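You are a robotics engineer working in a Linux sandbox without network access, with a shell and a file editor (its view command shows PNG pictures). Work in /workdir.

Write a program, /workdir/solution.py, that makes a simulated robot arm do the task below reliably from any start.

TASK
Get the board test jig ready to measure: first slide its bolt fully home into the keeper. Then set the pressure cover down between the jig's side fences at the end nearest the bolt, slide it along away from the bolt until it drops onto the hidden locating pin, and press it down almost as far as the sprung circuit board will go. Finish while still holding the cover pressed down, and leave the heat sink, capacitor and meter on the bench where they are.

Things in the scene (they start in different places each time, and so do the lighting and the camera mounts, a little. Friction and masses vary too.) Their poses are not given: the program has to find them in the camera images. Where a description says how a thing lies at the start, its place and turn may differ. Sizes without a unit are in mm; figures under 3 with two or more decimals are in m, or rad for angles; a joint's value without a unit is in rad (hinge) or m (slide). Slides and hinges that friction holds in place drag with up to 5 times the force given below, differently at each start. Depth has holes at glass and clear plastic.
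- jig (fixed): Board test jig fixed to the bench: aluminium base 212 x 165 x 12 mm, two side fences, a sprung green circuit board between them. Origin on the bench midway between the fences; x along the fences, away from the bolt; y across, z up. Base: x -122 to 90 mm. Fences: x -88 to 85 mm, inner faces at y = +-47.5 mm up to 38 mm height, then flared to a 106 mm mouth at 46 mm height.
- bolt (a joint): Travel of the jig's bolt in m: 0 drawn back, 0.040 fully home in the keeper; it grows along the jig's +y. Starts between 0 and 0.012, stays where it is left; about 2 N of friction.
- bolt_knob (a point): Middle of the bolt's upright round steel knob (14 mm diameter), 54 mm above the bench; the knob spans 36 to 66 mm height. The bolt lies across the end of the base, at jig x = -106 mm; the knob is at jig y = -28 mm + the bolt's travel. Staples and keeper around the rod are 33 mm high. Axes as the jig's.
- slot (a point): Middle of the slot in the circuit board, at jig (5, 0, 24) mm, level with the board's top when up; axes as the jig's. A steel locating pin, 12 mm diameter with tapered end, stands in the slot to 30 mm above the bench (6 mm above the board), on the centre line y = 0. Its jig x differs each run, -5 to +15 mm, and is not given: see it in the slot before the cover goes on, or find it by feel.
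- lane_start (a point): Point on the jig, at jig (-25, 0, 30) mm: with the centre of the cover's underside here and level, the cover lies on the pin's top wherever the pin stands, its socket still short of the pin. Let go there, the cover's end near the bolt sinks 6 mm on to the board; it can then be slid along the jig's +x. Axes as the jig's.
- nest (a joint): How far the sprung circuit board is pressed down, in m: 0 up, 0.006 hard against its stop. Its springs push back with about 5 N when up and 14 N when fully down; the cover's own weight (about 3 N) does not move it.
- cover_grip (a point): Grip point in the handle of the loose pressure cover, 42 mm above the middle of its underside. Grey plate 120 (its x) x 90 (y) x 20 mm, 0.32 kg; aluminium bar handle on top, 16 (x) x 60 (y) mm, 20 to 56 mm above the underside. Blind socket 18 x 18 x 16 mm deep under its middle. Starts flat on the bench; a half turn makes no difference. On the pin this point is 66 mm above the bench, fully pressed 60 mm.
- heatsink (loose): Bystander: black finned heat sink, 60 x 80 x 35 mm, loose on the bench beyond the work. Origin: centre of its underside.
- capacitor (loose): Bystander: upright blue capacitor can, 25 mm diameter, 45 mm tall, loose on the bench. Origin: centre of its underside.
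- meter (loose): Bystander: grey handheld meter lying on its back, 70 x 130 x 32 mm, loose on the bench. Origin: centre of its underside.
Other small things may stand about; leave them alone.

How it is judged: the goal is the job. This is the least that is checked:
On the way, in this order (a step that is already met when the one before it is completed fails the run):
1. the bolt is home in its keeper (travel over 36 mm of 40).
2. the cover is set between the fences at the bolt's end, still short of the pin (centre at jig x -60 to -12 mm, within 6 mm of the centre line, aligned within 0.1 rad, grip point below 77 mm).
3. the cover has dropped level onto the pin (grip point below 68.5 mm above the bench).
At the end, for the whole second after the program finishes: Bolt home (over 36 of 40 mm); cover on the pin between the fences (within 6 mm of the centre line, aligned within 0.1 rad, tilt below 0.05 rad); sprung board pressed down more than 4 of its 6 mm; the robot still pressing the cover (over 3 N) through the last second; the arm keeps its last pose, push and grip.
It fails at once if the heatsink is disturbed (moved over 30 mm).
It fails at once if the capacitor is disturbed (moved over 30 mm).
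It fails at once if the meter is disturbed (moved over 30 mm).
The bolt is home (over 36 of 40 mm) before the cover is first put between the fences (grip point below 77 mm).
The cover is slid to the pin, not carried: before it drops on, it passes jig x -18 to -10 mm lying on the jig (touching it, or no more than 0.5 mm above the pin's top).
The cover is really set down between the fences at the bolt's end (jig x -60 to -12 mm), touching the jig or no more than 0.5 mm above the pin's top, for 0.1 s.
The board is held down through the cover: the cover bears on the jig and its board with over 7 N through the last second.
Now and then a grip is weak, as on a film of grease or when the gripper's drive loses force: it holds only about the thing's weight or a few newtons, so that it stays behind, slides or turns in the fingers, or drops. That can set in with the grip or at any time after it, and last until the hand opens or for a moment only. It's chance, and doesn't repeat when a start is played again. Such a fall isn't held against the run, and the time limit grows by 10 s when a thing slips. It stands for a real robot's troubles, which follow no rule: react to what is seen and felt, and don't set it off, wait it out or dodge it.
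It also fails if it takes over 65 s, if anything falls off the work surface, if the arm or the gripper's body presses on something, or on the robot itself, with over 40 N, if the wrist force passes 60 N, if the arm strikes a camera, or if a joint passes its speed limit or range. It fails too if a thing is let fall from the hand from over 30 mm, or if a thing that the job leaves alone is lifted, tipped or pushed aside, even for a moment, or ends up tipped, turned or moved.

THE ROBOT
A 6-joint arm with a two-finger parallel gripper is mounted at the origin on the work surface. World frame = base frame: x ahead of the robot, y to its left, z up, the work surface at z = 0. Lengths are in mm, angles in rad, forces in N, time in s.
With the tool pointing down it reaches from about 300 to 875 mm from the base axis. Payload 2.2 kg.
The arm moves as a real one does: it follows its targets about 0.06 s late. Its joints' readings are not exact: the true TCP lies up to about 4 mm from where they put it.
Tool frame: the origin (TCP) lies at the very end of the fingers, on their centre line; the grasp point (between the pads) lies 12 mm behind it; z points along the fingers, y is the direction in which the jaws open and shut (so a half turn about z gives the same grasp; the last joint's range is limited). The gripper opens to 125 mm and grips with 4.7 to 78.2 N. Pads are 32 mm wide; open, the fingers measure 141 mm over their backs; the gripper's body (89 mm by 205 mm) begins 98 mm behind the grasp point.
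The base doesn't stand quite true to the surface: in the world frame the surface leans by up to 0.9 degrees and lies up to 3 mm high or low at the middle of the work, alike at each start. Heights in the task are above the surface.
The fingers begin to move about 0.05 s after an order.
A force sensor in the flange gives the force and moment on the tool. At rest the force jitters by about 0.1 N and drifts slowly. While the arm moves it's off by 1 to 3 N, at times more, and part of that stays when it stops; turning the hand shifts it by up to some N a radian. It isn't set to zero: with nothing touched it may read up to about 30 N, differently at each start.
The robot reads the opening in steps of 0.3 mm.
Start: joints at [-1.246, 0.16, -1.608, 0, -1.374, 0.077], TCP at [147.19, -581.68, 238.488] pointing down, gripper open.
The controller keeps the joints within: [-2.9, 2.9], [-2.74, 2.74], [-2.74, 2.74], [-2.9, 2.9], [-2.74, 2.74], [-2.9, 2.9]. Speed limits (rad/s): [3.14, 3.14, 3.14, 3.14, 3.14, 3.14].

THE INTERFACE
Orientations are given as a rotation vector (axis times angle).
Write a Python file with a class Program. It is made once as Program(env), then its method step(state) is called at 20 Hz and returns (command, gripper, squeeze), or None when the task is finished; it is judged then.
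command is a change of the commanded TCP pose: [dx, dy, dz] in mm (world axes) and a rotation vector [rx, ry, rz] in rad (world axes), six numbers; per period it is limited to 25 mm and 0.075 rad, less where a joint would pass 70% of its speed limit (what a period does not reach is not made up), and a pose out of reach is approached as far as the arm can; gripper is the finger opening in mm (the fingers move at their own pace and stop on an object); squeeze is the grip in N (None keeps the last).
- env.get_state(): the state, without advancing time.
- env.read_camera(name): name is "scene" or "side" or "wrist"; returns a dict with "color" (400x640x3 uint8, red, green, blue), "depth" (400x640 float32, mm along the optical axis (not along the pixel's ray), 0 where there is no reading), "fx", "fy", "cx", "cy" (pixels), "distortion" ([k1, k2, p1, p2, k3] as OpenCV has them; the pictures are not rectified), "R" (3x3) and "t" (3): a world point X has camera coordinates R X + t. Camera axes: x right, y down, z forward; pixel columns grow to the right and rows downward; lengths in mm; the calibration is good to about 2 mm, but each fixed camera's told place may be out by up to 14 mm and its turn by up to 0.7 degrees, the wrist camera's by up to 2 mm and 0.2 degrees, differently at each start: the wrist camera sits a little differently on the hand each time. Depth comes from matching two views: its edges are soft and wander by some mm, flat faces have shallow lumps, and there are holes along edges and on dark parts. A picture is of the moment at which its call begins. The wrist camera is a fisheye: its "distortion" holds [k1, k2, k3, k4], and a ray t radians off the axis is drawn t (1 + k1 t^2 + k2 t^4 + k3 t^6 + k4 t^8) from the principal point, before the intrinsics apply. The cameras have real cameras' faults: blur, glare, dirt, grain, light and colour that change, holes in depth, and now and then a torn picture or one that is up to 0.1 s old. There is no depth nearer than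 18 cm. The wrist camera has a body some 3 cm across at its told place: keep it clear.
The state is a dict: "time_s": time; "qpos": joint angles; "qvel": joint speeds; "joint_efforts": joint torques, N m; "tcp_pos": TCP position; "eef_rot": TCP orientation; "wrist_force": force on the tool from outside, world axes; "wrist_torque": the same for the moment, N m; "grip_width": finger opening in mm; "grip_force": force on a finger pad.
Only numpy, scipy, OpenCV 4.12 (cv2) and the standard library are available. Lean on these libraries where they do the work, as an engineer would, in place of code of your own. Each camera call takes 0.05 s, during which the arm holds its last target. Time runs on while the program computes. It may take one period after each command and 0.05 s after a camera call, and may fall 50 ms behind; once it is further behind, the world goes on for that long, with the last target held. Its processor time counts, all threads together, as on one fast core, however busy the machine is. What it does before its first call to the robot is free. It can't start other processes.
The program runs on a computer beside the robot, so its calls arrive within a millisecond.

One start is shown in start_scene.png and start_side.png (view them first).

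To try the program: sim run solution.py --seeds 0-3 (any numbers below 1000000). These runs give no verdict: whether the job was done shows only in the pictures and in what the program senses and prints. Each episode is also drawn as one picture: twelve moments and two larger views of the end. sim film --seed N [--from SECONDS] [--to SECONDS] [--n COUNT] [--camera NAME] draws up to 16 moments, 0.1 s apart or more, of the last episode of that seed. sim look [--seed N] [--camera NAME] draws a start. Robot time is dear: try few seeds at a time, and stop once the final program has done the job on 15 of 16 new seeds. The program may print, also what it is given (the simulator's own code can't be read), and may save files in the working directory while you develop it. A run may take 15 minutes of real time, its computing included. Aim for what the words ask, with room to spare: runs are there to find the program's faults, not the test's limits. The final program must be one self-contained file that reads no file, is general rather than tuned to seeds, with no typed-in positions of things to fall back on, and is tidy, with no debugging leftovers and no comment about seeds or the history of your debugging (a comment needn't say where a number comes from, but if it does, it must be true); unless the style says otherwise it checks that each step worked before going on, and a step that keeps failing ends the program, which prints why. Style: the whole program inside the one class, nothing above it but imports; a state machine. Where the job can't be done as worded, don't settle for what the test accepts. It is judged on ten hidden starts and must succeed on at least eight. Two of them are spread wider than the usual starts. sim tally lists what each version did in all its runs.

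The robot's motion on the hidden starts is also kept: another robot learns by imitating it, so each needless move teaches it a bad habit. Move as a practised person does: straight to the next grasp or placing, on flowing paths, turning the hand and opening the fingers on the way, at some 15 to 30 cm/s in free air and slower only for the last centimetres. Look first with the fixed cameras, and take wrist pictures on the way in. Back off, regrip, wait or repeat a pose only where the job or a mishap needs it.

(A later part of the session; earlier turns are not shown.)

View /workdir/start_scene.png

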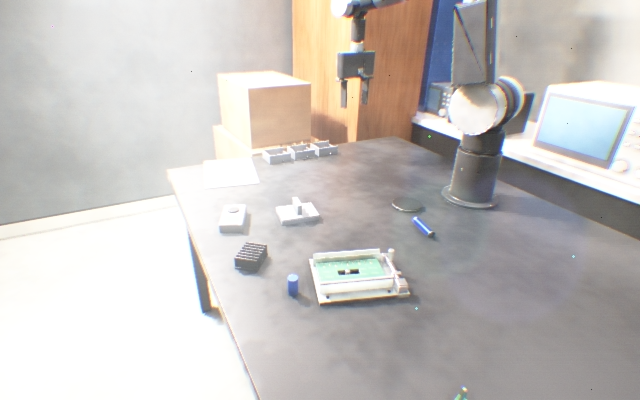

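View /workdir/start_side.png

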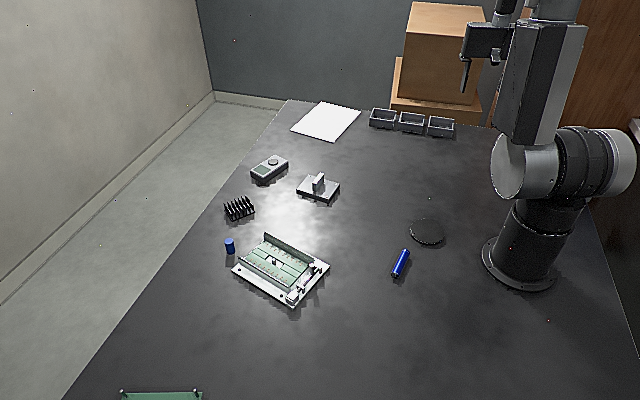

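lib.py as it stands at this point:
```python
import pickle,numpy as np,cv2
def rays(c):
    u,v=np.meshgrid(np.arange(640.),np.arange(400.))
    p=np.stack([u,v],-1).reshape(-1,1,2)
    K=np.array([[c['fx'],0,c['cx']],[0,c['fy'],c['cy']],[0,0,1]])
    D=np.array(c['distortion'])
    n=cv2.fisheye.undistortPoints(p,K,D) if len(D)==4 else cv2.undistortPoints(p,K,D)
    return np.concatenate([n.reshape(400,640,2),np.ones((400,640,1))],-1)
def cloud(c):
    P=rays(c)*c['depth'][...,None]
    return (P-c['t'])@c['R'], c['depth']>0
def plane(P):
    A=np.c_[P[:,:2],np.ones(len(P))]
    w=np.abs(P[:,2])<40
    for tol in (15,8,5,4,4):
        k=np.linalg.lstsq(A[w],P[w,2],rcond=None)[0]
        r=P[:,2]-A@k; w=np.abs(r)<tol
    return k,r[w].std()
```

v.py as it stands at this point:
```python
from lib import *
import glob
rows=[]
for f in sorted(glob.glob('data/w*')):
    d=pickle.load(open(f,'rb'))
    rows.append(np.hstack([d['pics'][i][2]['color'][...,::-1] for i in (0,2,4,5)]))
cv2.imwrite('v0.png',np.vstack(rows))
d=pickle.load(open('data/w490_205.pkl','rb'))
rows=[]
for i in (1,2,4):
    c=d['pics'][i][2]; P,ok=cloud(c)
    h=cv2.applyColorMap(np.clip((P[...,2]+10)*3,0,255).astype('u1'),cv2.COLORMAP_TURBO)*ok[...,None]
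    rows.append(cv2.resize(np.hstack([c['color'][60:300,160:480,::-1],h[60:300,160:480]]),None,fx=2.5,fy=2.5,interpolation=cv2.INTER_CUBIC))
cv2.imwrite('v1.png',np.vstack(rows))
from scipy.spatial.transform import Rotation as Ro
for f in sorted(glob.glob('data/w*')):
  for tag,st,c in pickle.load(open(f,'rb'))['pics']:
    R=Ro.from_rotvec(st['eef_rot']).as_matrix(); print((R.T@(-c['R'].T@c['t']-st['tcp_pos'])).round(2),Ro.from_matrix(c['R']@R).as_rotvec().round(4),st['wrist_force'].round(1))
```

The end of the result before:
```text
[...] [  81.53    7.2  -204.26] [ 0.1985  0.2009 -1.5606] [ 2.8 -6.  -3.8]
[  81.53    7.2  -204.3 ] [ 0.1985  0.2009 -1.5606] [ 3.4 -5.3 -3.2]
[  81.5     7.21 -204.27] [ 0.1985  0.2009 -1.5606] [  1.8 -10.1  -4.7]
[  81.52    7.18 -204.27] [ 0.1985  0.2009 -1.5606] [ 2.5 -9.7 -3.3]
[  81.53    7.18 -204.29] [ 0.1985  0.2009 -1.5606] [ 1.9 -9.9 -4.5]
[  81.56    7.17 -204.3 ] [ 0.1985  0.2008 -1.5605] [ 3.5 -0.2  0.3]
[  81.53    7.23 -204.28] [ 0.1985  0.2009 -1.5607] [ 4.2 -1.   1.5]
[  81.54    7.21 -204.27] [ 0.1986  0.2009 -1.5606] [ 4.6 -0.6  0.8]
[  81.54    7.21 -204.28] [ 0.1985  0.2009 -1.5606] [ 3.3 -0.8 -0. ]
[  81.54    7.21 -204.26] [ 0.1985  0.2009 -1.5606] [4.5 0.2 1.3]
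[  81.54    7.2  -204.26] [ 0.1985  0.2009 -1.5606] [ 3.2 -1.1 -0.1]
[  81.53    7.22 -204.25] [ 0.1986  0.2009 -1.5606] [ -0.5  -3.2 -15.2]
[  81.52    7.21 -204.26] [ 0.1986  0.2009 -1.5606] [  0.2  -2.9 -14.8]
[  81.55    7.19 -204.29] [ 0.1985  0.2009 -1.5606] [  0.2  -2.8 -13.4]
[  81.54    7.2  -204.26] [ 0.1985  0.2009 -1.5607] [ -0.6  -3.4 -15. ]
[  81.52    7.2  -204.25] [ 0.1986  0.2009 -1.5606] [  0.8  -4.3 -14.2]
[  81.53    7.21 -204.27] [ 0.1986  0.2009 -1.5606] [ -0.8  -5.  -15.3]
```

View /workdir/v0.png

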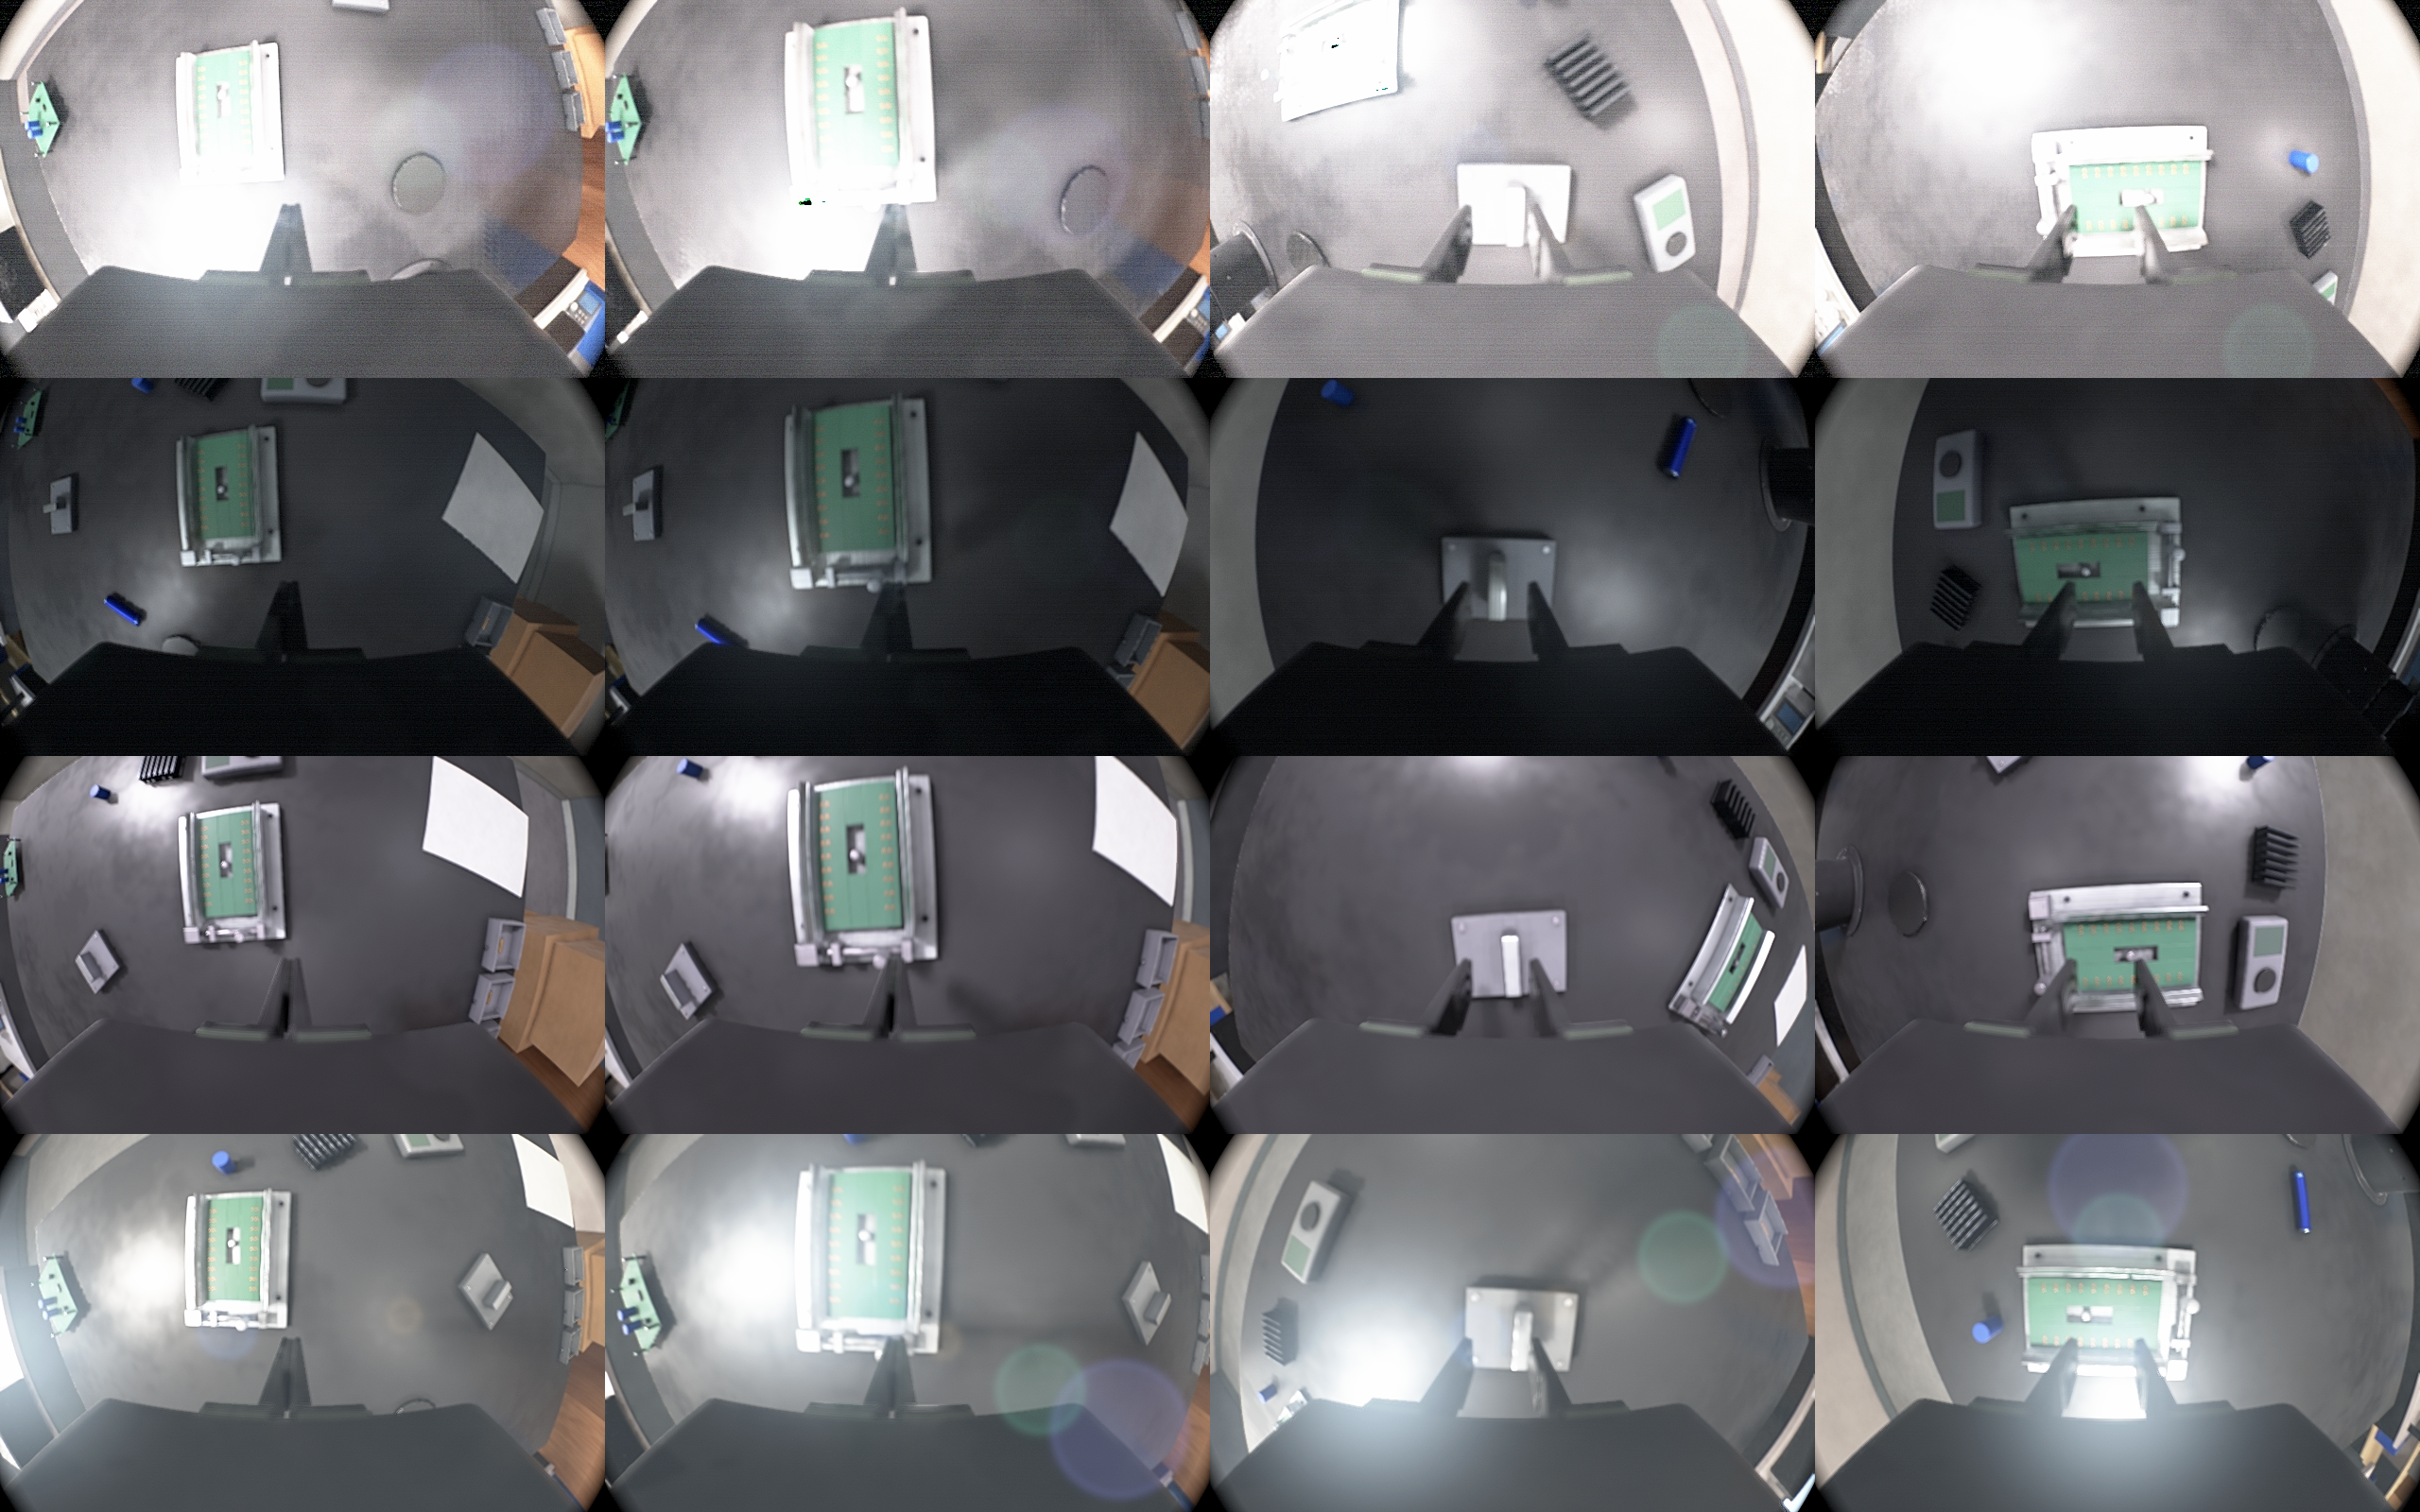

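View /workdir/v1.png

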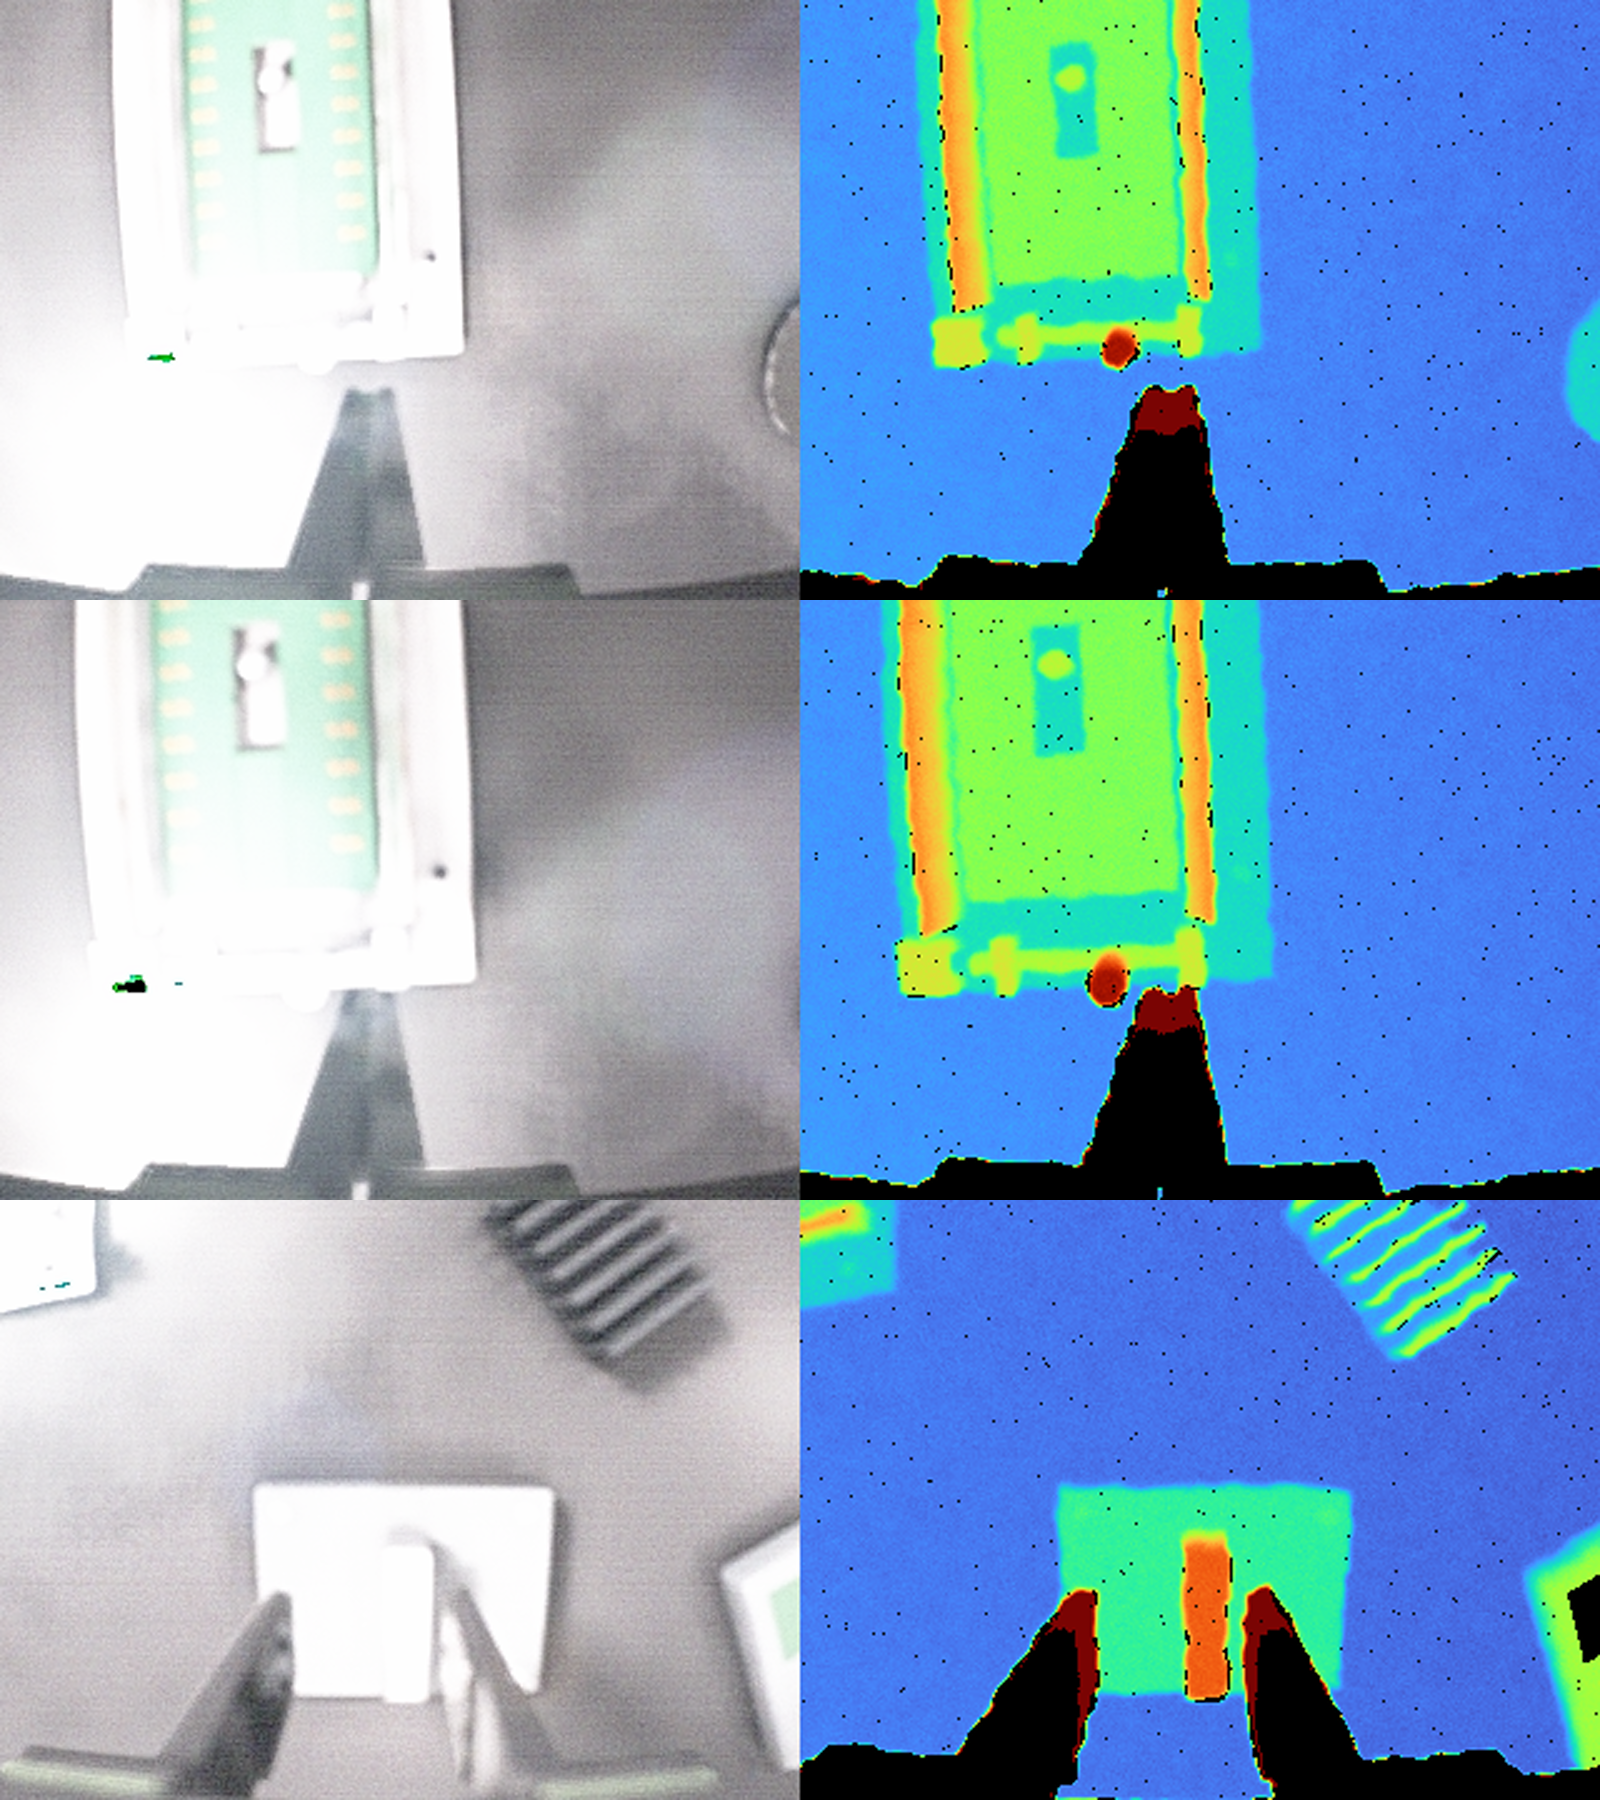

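```bash
cd /workdir; cat > v.py <<'E'
from lib import *
from scipy.optimize import minimize
out=[]
for f,i in (('data/w490_205.pkl',2),('data/w610_-120.pkl',5)):
    d=pickle.load(open(f,'rb')); c=d['pics'][i][2]; P,ok=cloud(c); P=P[ok]; j=d['jig']
    P=P[np.hypot(*(P[:,:2]-j[:2]).T)<220]; k,s=plane(P[P[:,2]<8]); print(k,k@[*j[:2],1],s)
    h=P[:,2]-np.c_[P[:,:2],np.ones(len(P))]@k
    m=(abs(h-24)<1.5)
    def loc(j,P): 
        q=P[:,:2]-j[:2]; return q@[np.cos(j[2]),np.sin(j[2])],q@[-np.sin(j[2]),np.cos(j[2])]
    x,y=loc(j,P); m=(abs(h-12)<1.2)&(abs(x+16)<130)&(abs(y)<110)
    (cx,cy),(w,hh),a=cv2.minAreaRect(P[m,:2].astype('f4')); print(w,hh,a)
    a=np.radians(a); a=j[2]+(a-j[2]+np.pi/4)%(np.pi/2)-np.pi/4
    j=np.array([cx+16*np.cos(a),cy+16*np.sin(a),a]); x,y=loc(j,P)
    im=np.zeros((1100,1200,3),'u1'); col=cv2.applyColorMap(np.clip((h+5)*3.5,0,255).astype('u1')[:,None],cv2.COLORMAP_TURBO)[:,0]
    for n in np.argsort(h):
        if h[n]<70 and abs(y[n])<98: cv2.circle(im,(int(x[n]*4+600),int(400-y[n]*4)),2,col[n].tolist(),-1)
    for g in range(-140,141,20):
        cv2.line(im,(g*4+600,0),(g*4+600,800),(90,90,90),1); cv2.putText(im,str(g),(g*4+600,12),0,.4,(255,255,255))
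        if abs(g)<100: cv2.line(im,(0,400-g*4),(1200,400-g*4),(90,90,90),1); cv2.putText(im,str(g),(0,400-g*4),0,.4,(255,255,255))
    for g in range(-100,101,10): cv2.line(im,(g*6+600,800),(g*6+600,1100),(60,60,60),1)
    for g in range(0,50,10): cv2.line(im,(0,1095-g*6),(1200,1095-g*6),(60,60,60),1)
    for n in np.where((abs(x+10)<40)&(h<49))[0]: cv2.circle(im,(int(y[n]*6+600),int(1095-h[n]*6)),0,(255,255,255),-1)
    out.append(im)
cv2.imwrite('v0.png',np.hstack(out))
E
python3 v.py
```

View /workdir/v0.png

```text
[1.50489801e-03 9.95644532e-03 2.34779163e+00] 5.126262943304493 0.7609460071361596
169.63424682617188 253.59336853027344 68.15272521972656
[-5.30732164e-03 -1.36221032e-03  3.80868487e+00] 0.734683909621471 0.8343423977970409
240.98231506347656 181.2725067138672 2.2040810585021973
```

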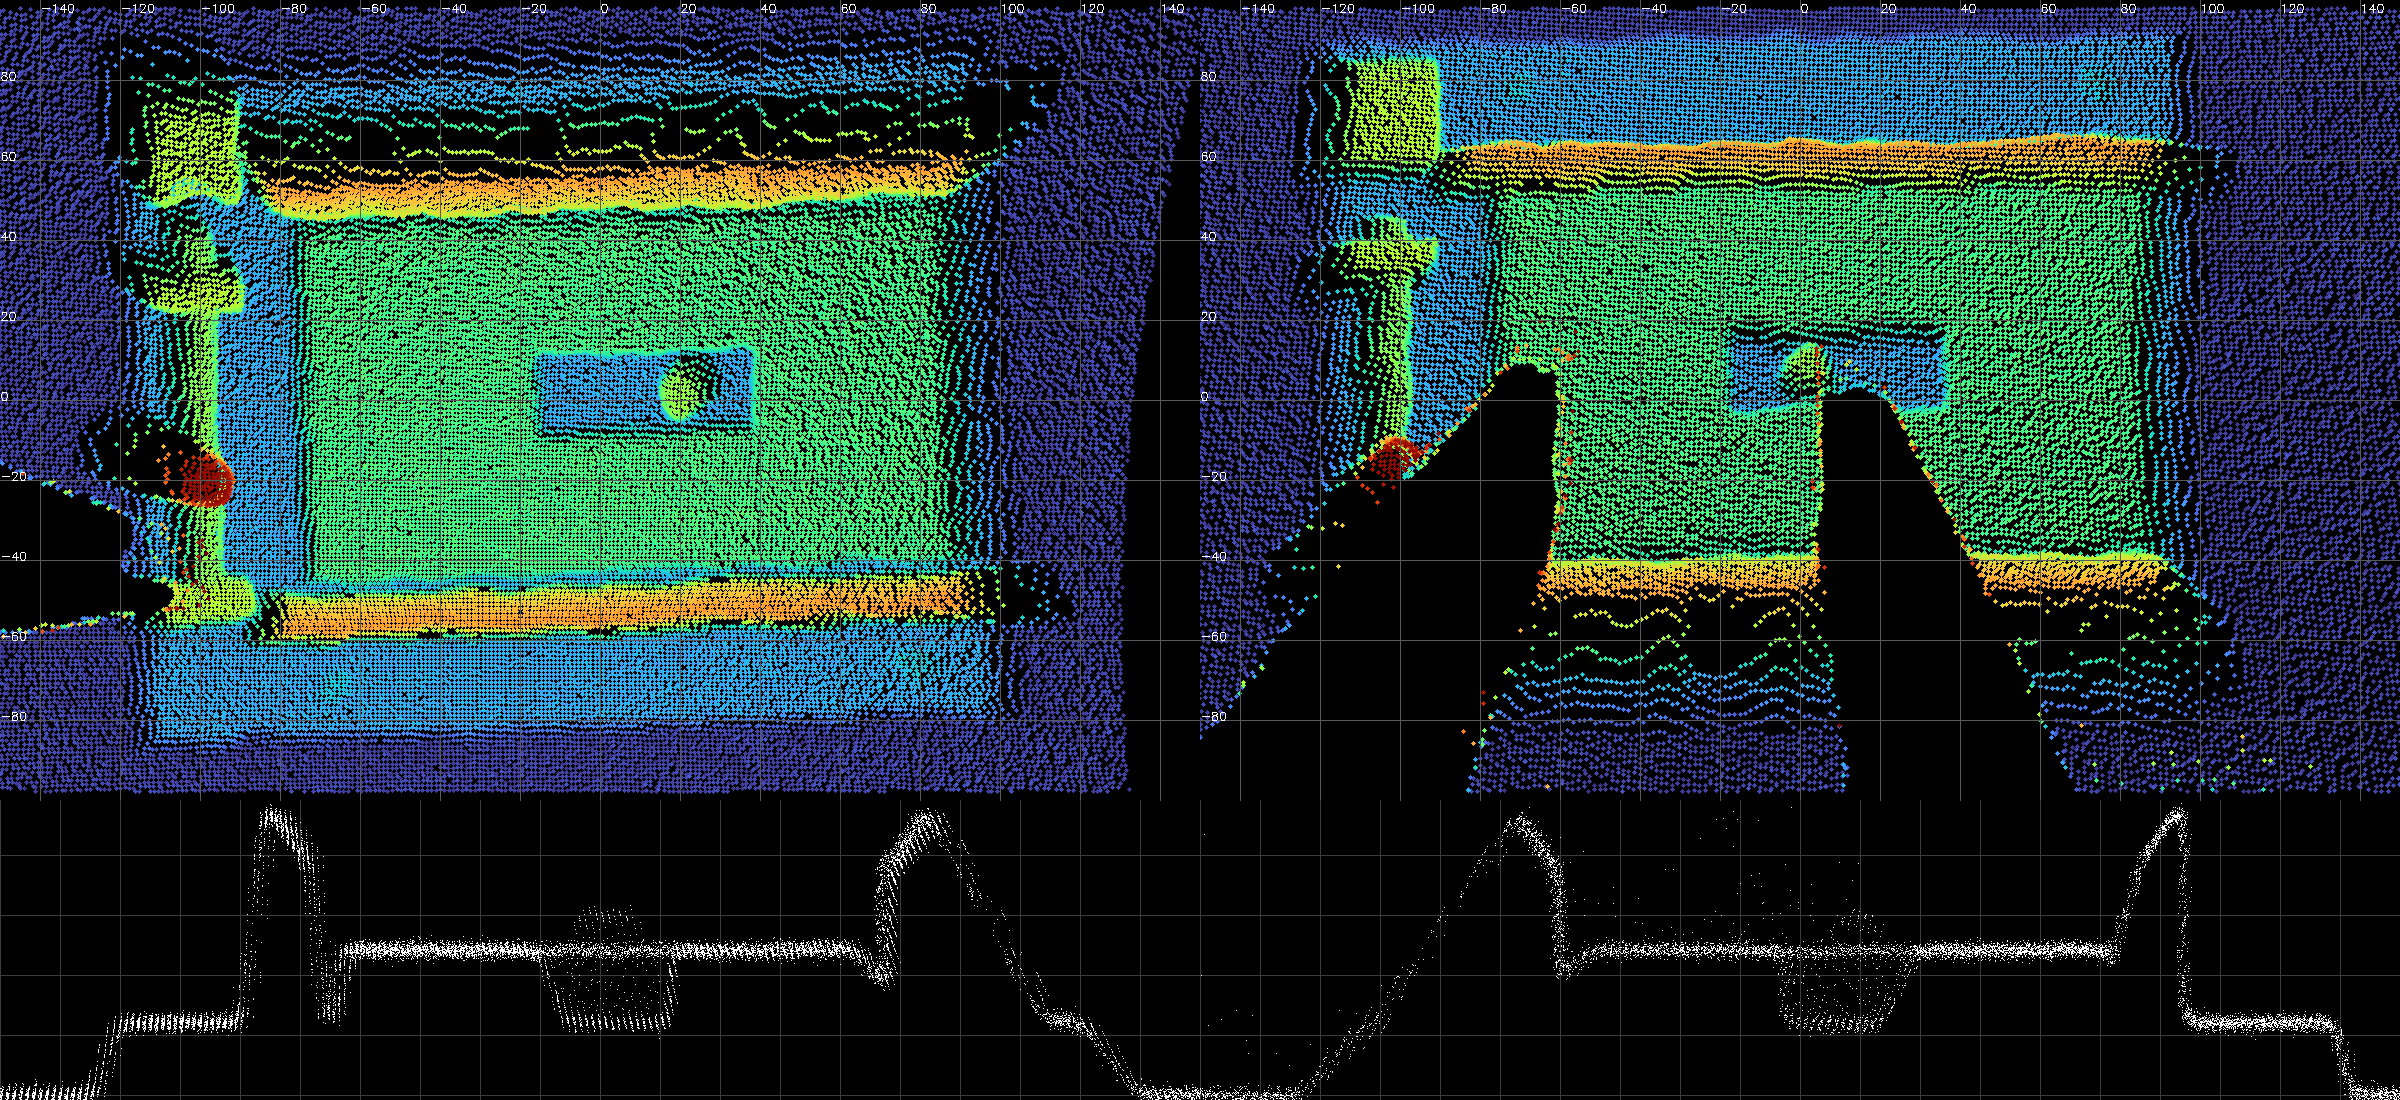

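```bash
cd /workdir; cat > fit.py <<'E'
from lib import *
from scipy.spatial.transform import Rotation as Ro
import time,glob
def pose(p,yaw):
    T=np.eye(4); T[:3,:3]=Ro.from_euler('z',yaw).as_matrix(); T[:3,3]=p; return T
G=dict(bx=80,by=43,sx=27,sy=10,fo=55.5,fo2=56.5,h1=41,i2=51,h2=45,k0=50,k1=78,kx=12,s0=28,s1=-50,sw=4,rw=5,rh=28)
def jig(g=G):
    globals().update(g)
    B=[(-122,90,-82.5,82.5,0,12),(-bx,5-sx,-by,by,20,24),(5+sx,bx,-by,by,20,24),(-bx,bx,sy,by,20,24),(-bx,bx,-by,-sy,20,24),
     (-106-kx,-106+kx,k0,k1,12,33),(-106-kx,-106+kx,s0-sw,s0+sw,12,33),(-106-kx,-106+kx,s1-sw,s1+sw,12,33),(-106-rw,-106+rw,-50,40,18,rh)]
    for a,b,c,d in ((47.5,fo,12,h1),(i2,fo2,38,h2)): B+=[(-88,85,a,b,c,d),(-88,85,-b,-a,c,d)]
    return np.array(B,'f4')
COVER=np.array([(-60,60,-45,45,0,20),(-8,8,-30,30,20,56)],'f4')
RAY=None
def cast(B,o,d):
    inv=[1/d[...,k] for k in range(3)]
    t=np.where(d[...,2]<-0.05,-o[2]*inv[2],1000).astype('f4')
    for b in B:
        a=[(b[2*k]-o[k])*inv[k] for k in range(3)]; c=[(b[2*k+1]-o[k])*inv[k] for k in range(3)]
        near=np.maximum(np.maximum(np.minimum(a[0],c[0]),np.minimum(a[1],c[1])),np.minimum(a[2],c[2]))
        far=np.minimum(np.minimum(np.maximum(a[0],c[0]),np.maximum(a[1],c[1])),np.maximum(a[2],c[2]))
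        t=np.where(near<far,np.minimum(t,near),t)
    return t
def fit(c,B,T,sched,soft=1.2,full=False):
    global RAY
    if RAY is None: RAY=rays(c).astype('f4')
    C=np.eye(4); C[:3,:3]=c['R']; C[:3,3]=c['t']
    K=np.array([[c['fx'],0,c['cx']],[0,c['fy'],c['cy']],[0,0,1]])
    for stride,sig,tol,n in sched:
        M=C@T; mg=12+tol
        pts=np.array([(x,y,z) for x in np.linspace(B[0,0]-mg,B[0,1]+mg,3) for y in np.linspace(B[0,2]-mg,B[0,3]+mg,3) for z in (0,30)],float)@M[:3,:3].T+M[:3,3]
        uv=cv2.fisheye.distortPoints((pts[:,:2]/pts[:,2:])[:,None],K,np.array(c['distortion']))[:,0]
        (u0,v0),(u1,v1)=np.clip([uv.min(0),uv.max(0)],0,[640,400]).astype(int)
        z=c['depth'][v0:v1,u0:u1]
        hand=(z<215).astype('u1'); hand=cv2.dilate(cv2.morphologyEx(hand,cv2.MORPH_OPEN,np.ones((3,3))),np.ones((9,9)))
        ok=((z>0)&(hand==0))[::stride,::stride].astype('f4'); z=z[::stride,::stride]; ray=RAY[v0:v1:stride,u0:u1:stride]
        blur=lambda a,s: cv2.GaussianBlur(a,(0,0),s)
        W=blur(ok,sig); obs=blur(z*ok,sig)/(W+1e-6)
        for _ in range(n):
            M=np.linalg.inv(C@T).astype('f4'); o=M[:3,3]; d=ray@M[:3,:3].T
            t=blur(blur(cast(B,o,d),soft/stride)*ok,sig)/(W+1e-6)
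            V=o+d*t[...,None]; gv,gu=np.gradient(V,axis=(0,1))
            m=(W>0.7)&(V[...,0]>B[0,0]-mg)&(V[...,0]<B[0,1]+mg)&(abs(V[...,1])<B[0,3]+mg)
            N=np.cross(gu[m],gv[m]); N/=(N*d[m]).sum(1)[:,None]; r=(obs-t)[m]
            J=np.c_[N,np.cross(V[m],N)]
            var=1+0.5*(N[:,0]**2+N[:,1]**2); w=1/var/(1+r*r/var/tol**2)**2
            x=np.linalg.solve(J.T@(J*w[:,None]),J.T@(w*r))
            D=np.eye(4); D[:3,:3]=Ro.from_rotvec(x[3:]).as_matrix(); D[:3,3]=x[:3]; T=T@D
    e=r*r/var
    if full: return T,np.mean(e/(1+e/9)),(obs-t)*m
    return T,np.mean(e/(1+e/9))
S=[(4,2,20,3),(3,1,8,3),(2,.7,4,2),(1,.8,3,2)]
def show(T): return np.r_[T[:3,3],Ro.from_matrix(T[:3,:3]).as_euler('xyz',degrees=True)].round(2)
if __name__=='__main__':
  np.set_printoptions(suppress=True); rng=np.random.default_rng(0); ims=[]; keep=[]
  for f in sorted(glob.glob('data/w*')):
    d=pickle.load(open(f,'rb'))
    for tag,st,c in d['pics']:
        B,j=(jig(),d['jig']) if tag=='jig' else (COVER,d['cov'])
        t=time.process_time(); T,e,im=fit(c,B,pose([*j[:2],0],j[2]),S,full=True); t=time.process_time()-t
        errs=[]
        for k in range(8):
            a=k*np.pi/4; T2,_=fit(c,B,T@pose([22*np.cos(a),22*np.sin(a),3],rng.choice([-.12,.12])),S); errs.append(np.linalg.norm(T2[:3,3]-T[:3,3]))
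        print(tag,show(T),round(e,2),round(t,3),np.round(errs,1)); keep.append((tag,c,T))
        o=np.zeros((300,300)); im=im[:300,:300]; o[:im.shape[0],:im.shape[1]]=im; ims.append(np.clip(128+o*15,0,255))
  cv2.imwrite('v0.png',np.vstack([np.hstack(ims[k:k+6]) for k in range(0,24,6)])); pickle.dump(keep,open('keep.pkl','wb'))
  L=d['log']
  for s in L[1:50]: print(round(s['time_s'],2),(s['tcp_pos']-s['cmd']).round(2),s['tcp_pos'].round(1),s['wrist_force'].round(1),s['grip_width'])
E
OMP_NUM_THREADS=1 OPENBLAS_NUM_THREADS=1 python3 fit.py
```

View /workdir/v0.png

```text
jig [497.06 197.34   5.06   0.48   0.06 -20.05] 0.69 0.033 [0. 0. 0. 0. 0. 0. 0. 0.]
jig [496.08 197.97   5.19   0.57   0.02 -19.93] 0.7 0.018 [0. 0. 0. 0. 0. 0. 0. 0.]
jig [495.83 198.02   5.14   0.51   0.06 -20.03] 0.64 0.022 [0. 0. 0. 0. 0. 0. 0. 0.]
cov [626.7  -88.26   1.7    0.03  -0.35 156.97] 0.28 0.006 [0.  0.1 0.1 0.1 0.  0.1 0.1 0.1]
cov [627.2  -87.65   1.82   0.03  -0.37 157.86] 0.23 0.007 [0.1 0.1 0.  0.  0.1 0.  0.  0.1]
jig [496.14 196.63   4.67   0.12   0.23 -19.92] 0.59 0.017 [0. 0. 0. 0. 0. 0. 0. 0.]
jig [592.24 -80.73   1.23   0.18   0.28  17.39] 0.73 0.013 [0. 0. 0. 0. 0. 0. 0. 0.]
jig [592.27 -80.28   1.56   0.19   0.19  17.46] 0.68 0.017 [0. 0. 0. 0. 0. 0. 0. 0.]
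jig [592.37 -79.91   1.54   0.25   0.19  17.58] 0.64 0.02 [0. 0. 0. 0. 0. 0. 0. 0.]
cov [499.24 326.93   6.14   0.33  -0.35  13.01] 0.21 0.006 [0. 0. 0. 0. 0. 0. 0. 0.]
cov [498.48 327.3    6.09   0.35  -0.32  13.43] 0.17 0.007 [0.1 0.1 0.  0.  0.  0.  0.  0. ]
jig [595.43 -79.66   2.2    0.19  -0.07  17.38] 0.61 0.016 [0.  0.  0.  0.  0.1 0.  0.  0. ]
jig [ 613.32 -127.18   -0.3     0.2     0.29    2.87] 0.81 0.013 [0. 0. 0. 0. 0. 0. 0. 0.]
jig [ 613.33 -127.11    0.34    0.24    0.2     2.69] 0.81 0.017 [0. 0. 0. 0. 0. 0. 0. 0.]
jig [ 613.31 -126.61    0.55    0.25    0.2     2.69] 0.71 0.021 [0. 0. 0. 0. 0. 0. 0. 0.]
cov [443.64 191.48   3.84  -0.07  -0.42 123.76] 0.32 0.006 [0.1 0.  0.  0.  0.  0.1 0.  0. ]
cov [443.44 191.63   4.12  -0.12  -0.39 123.97] 0.2 0.007 [0. 0. 0. 0. 0. 0. 0. 0.]
jig [ 612.71 -127.4     0.81   -0.1     0.25    2.68] 0.59 0.016 [0. 0. 0. 0. 0. 0. 0. 0.]
jig [657.06 188.77   3.44   0.18   0.03 -16.94] 0.76 0.013 [0. 0. 0. 0. 0. 0. 0. 0.]
jig [656.53 189.65   3.79   0.18   0.03 -17.  ] 0.64 0.017 [0. 0. 0. 0. 0. 0. 0. 0.]
jig [656.04 190.     3.78   0.25   0.02 -17.08] 0.57 0.021 [0. 0. 0. 0. 0. 0. 0. 0.]
cov [ 484.46 -244.96    0.43    0.12    0.2    34.11] 0.3 0.006 [0. 0. 0. 0. 0. 0. 0. 0.]
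cov [ 484.79 -244.07    0.45    0.22    0.17   34.5 ] 0.21 0.007 [0. 0. 0. 0. 0. 0. 0. 0.]
jig [657.77 191.51   3.67   0.28  -0.05 -17.19] 0.68 0.016 [0. 0. 0. 0. 0. 0. 0. 0.]
0.82 [-0.19 -0.31  0.08] [ 148.  -581.4  238.4] [ -0.2  -3.8 -15.4] 124.992
0.88 [-0.6  -0.93  0.2 ] [ 148.  -581.3  238.4] [ -0.1  -4.  -15.6] 118.944
0.93 [-1.12 -2.02  0.75] [ 148.1 -581.3  238.9] [ -0.9  -4.1 -15.4] 108.0
0.97 [-1.77 -3.16  1.57] [ 148.3 -580.9  239.6] [ -0.8  -4.5 -14.3] 95.04
1.02 [-2.13 -3.49  1.78] [ 149.  -579.3  239.7] [ -0.7  -4.3 -14.3] 81.792
1.07 [-2.33 -3.67  1.5 ] [ 150.1 -577.2  239.3] [ -0.7  -5.  -14.7] 67.968
1.12 [-2.61 -3.72  1.13] [ 151.3 -574.5  238.7] [ -0.9  -4.6 -15.1] 54.144000000000005
1.18 [-2.78 -3.94  0.99] [ 152.9 -571.6  238.3] [ -1.3  -4.7 -15.4] 40.32
1.23 [-2.95 -4.25  0.9 ] [ 154.6 -568.4  238. ] [ -1.2  -4.6 -14.9] 26.496000000000002
1.27 [-3.13 -4.53  0.86] [ 156.6 -564.8  237.7] [ -1.   -4.9 -14.8] 12.96
1.32 [-3.29 -4.86  0.9 ] [ 158.8 -560.9  237.5] [ -1.   -4.9 -15.7] 4.6080000000000005
1.38 [-3.44 -5.13  0.83] [ 161.1 -556.6  237.1] [ -0.4  -5.  -15.9] 1.4400000000000002
1.43 [-3.63 -5.5   0.89] [ 163.7 -552.1  236.8] [ -0.5  -5.1 -16.2] 0.5760000000000001
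1.48 [-3.81 -5.83  0.91] [ 166.4 -547.2  236.5] [ -0.4  -4.4 -16.5] 0.5760000000000001
1.52 [-3.95 -6.14  0.96] [ 169.3 -541.9  236.1] [ -0.2  -4.2 -16. ] 0.5760000000000001
1.57 [-4.15 -6.42  0.91] [ 172.4 -536.3  235.7] [ -1.   -3.7 -15. ] 0.5760000000000001
1.62 [-4.33 -6.73  0.97] [ 175.6 -530.5  235.3] [ -0.6  -4.6 -16.1] 0.5760000000000001
1.68 [-4.5  -7.02  0.98] [ 179.  -524.3  234.9] [ -0.6  -4.2 -15.5] 0.5760000000000001
1.73 [-4.69 -7.34  1.  ] [ 182.5 -517.8  234.5] [ -0.5  -4.9 -16. ] 0.5760000000000001
1.77 [-4.84 -7.62  1.03] [ 186.3 -511.1  234. ] [ -0.7  -4.6 -15.3] 0.5760000000000001
1.82 [-4.96 -7.94  1.08] [ 190.2 -504.1  233.6] [ -0.   -4.1 -16. ] 0.5760000000000001
1.88 [-5.12 -8.16  1.05] [ 194.2 -496.8  233. ] [ -0.6  -4.8 -14.7] 0.5760000000000001
1.93 [-5.27 -8.44  1.12] [ 198.4 -489.3  232.6] [ -1.6  -4.4 -15.1] 0.5760000000000001
1.98 [-5.41 -8.67  1.12] [ 202.7 -481.5  232. ] [ -1.2  -3.7 -16.1] 0.5760000000000001
2.02 [-5.54 -8.88  1.13] [ 207.1 -473.4  231.5] [ -1.   -3.5 -15.5] 0.5760000000000001
2.08 [-5.66 -9.16  1.16] [ 211.7 -465.2  230.9] [ -0.2  -4.2 -16.1] 0.5760000000000001
2.12 [-5.81 -9.32  1.18] [ 216.3 -456.7  230.3] [ -0.8  -3.8 -15.4] 0.5760000000000001
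2.17 [-5.92 -9.55  1.26] [ 221.1 -448.   229.8] [ -0.4  -3.3 -15.4] 0.5760000000000001
2.23 [-6.01 -9.77  1.38] [ 226.  -439.2  229.3] [ -0.8  -3.4 -15.8] 0.5760000000000001
2.27 [-6.16 -9.97  1.4 ] [ 231.  -430.1  228.7] [  0.   -4.3 -15.3] 0.5760000000000001
2.33 [ -6.25 -10.19   1.5 ] [ 236.1 -420.9  228.1] [ -0.5  -3.8 -15.6] 0.5760000000000001
2.38 [ -6.32 -10.43   1.54] [ 241.4 -411.5  227.5] [ -1.2  -3.9 -15.3] 0.5760000000000001
2.42 [ -6.35 -10.73   1.62] [ 246.7 -402.1  226.9] [ -1.1  -3.  -14.9] 0.5760000000000001
2.48 [ -6.35 -11.01   1.71] [ 252.2 -392.5  226.4] [ -1.2  -4.3 -15.6] 0.5760000000000001
2.52 [ -6.28 -11.28   1.74] [ 257.8 -382.7  225.7] [ -0.7  -4.2 -14.9] 0.5760000000000001
2.58 [ -6.22 -11.55   1.77] [ 263.5 -372.8  225. ] [ -0.6  -3.7 -14.1] 0.5760000000000001
2.62 [ -6.09 -11.89   1.89] [ 269.3 -362.9  224.5] [ -0.5  -4.4 -15.1] 0.5760000000000001
2.67 [ -6.1  -12.04   1.89] [ 275.  -352.7  223.8] [ -1.2  -3.7 -15.9] 0.5760000000000001
2.73 [ -6.13 -12.1    1.97] [ 280.8 -342.3  223.1] [  0.4  -2.9 -16.2] 0.5760000000000001
2.77 [ -6.17 -12.16   2.01] [ 286.6 -331.8  222.4] [ -0.4  -2.7 -16.3] 0.5760000000000001
2.83 [ -6.17 -12.23   2.05] [ 292.5 -321.2  221.7] [ -1.9  -4.  -16.4] 0.5760000000000001
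2.88 [ -6.22 -12.3    2.07] [ 298.3 -310.5  221. ] [ -1.   -3.4 -15.7] 0.5760000000000001
2.92 [ -6.21 -12.35   2.14] [ 304.3 -299.8  220.4] [ -1.   -2.7 -15.6] 0.5760000000000001
2.98 [ -6.25 -12.36   2.14] [ 310.2 -289.   219.6] [ -0.2  -4.2 -15. ] 0.5760000000000001
3.02 [ -6.27 -12.39   2.18] [ 316.2 -278.2  218.9] [ -0.2  -4.2 -15.6] 0.5760000000000001
3.08 [ -6.23 -12.36   2.21] [ 322.3 -267.2  218.2] [ -0.5  -3.8 -15.5] 0.5760000000000001
3.12 [ -6.3  -12.33   2.21] [ 328.3 -256.3  217.5] [ -0.5  -3.8 -15.6] 0.5760000000000001
3.17 [ -6.4  -12.23   2.23] [ 334.2 -245.2  216.7] [ -0.2  -4.3 -15.1] 0.5760000000000001
3.23 [ -6.59 -12.11   2.26] [ 340.1 -234.2  216. ] [ -0.2  -4.4 -15.4] 0.5760000000000001
[ WARN:0@3.097] global loadsave.cpp:1063 imwrite_ Unsupported depth image for selected encoder is fallbacked to CV_8U.
```

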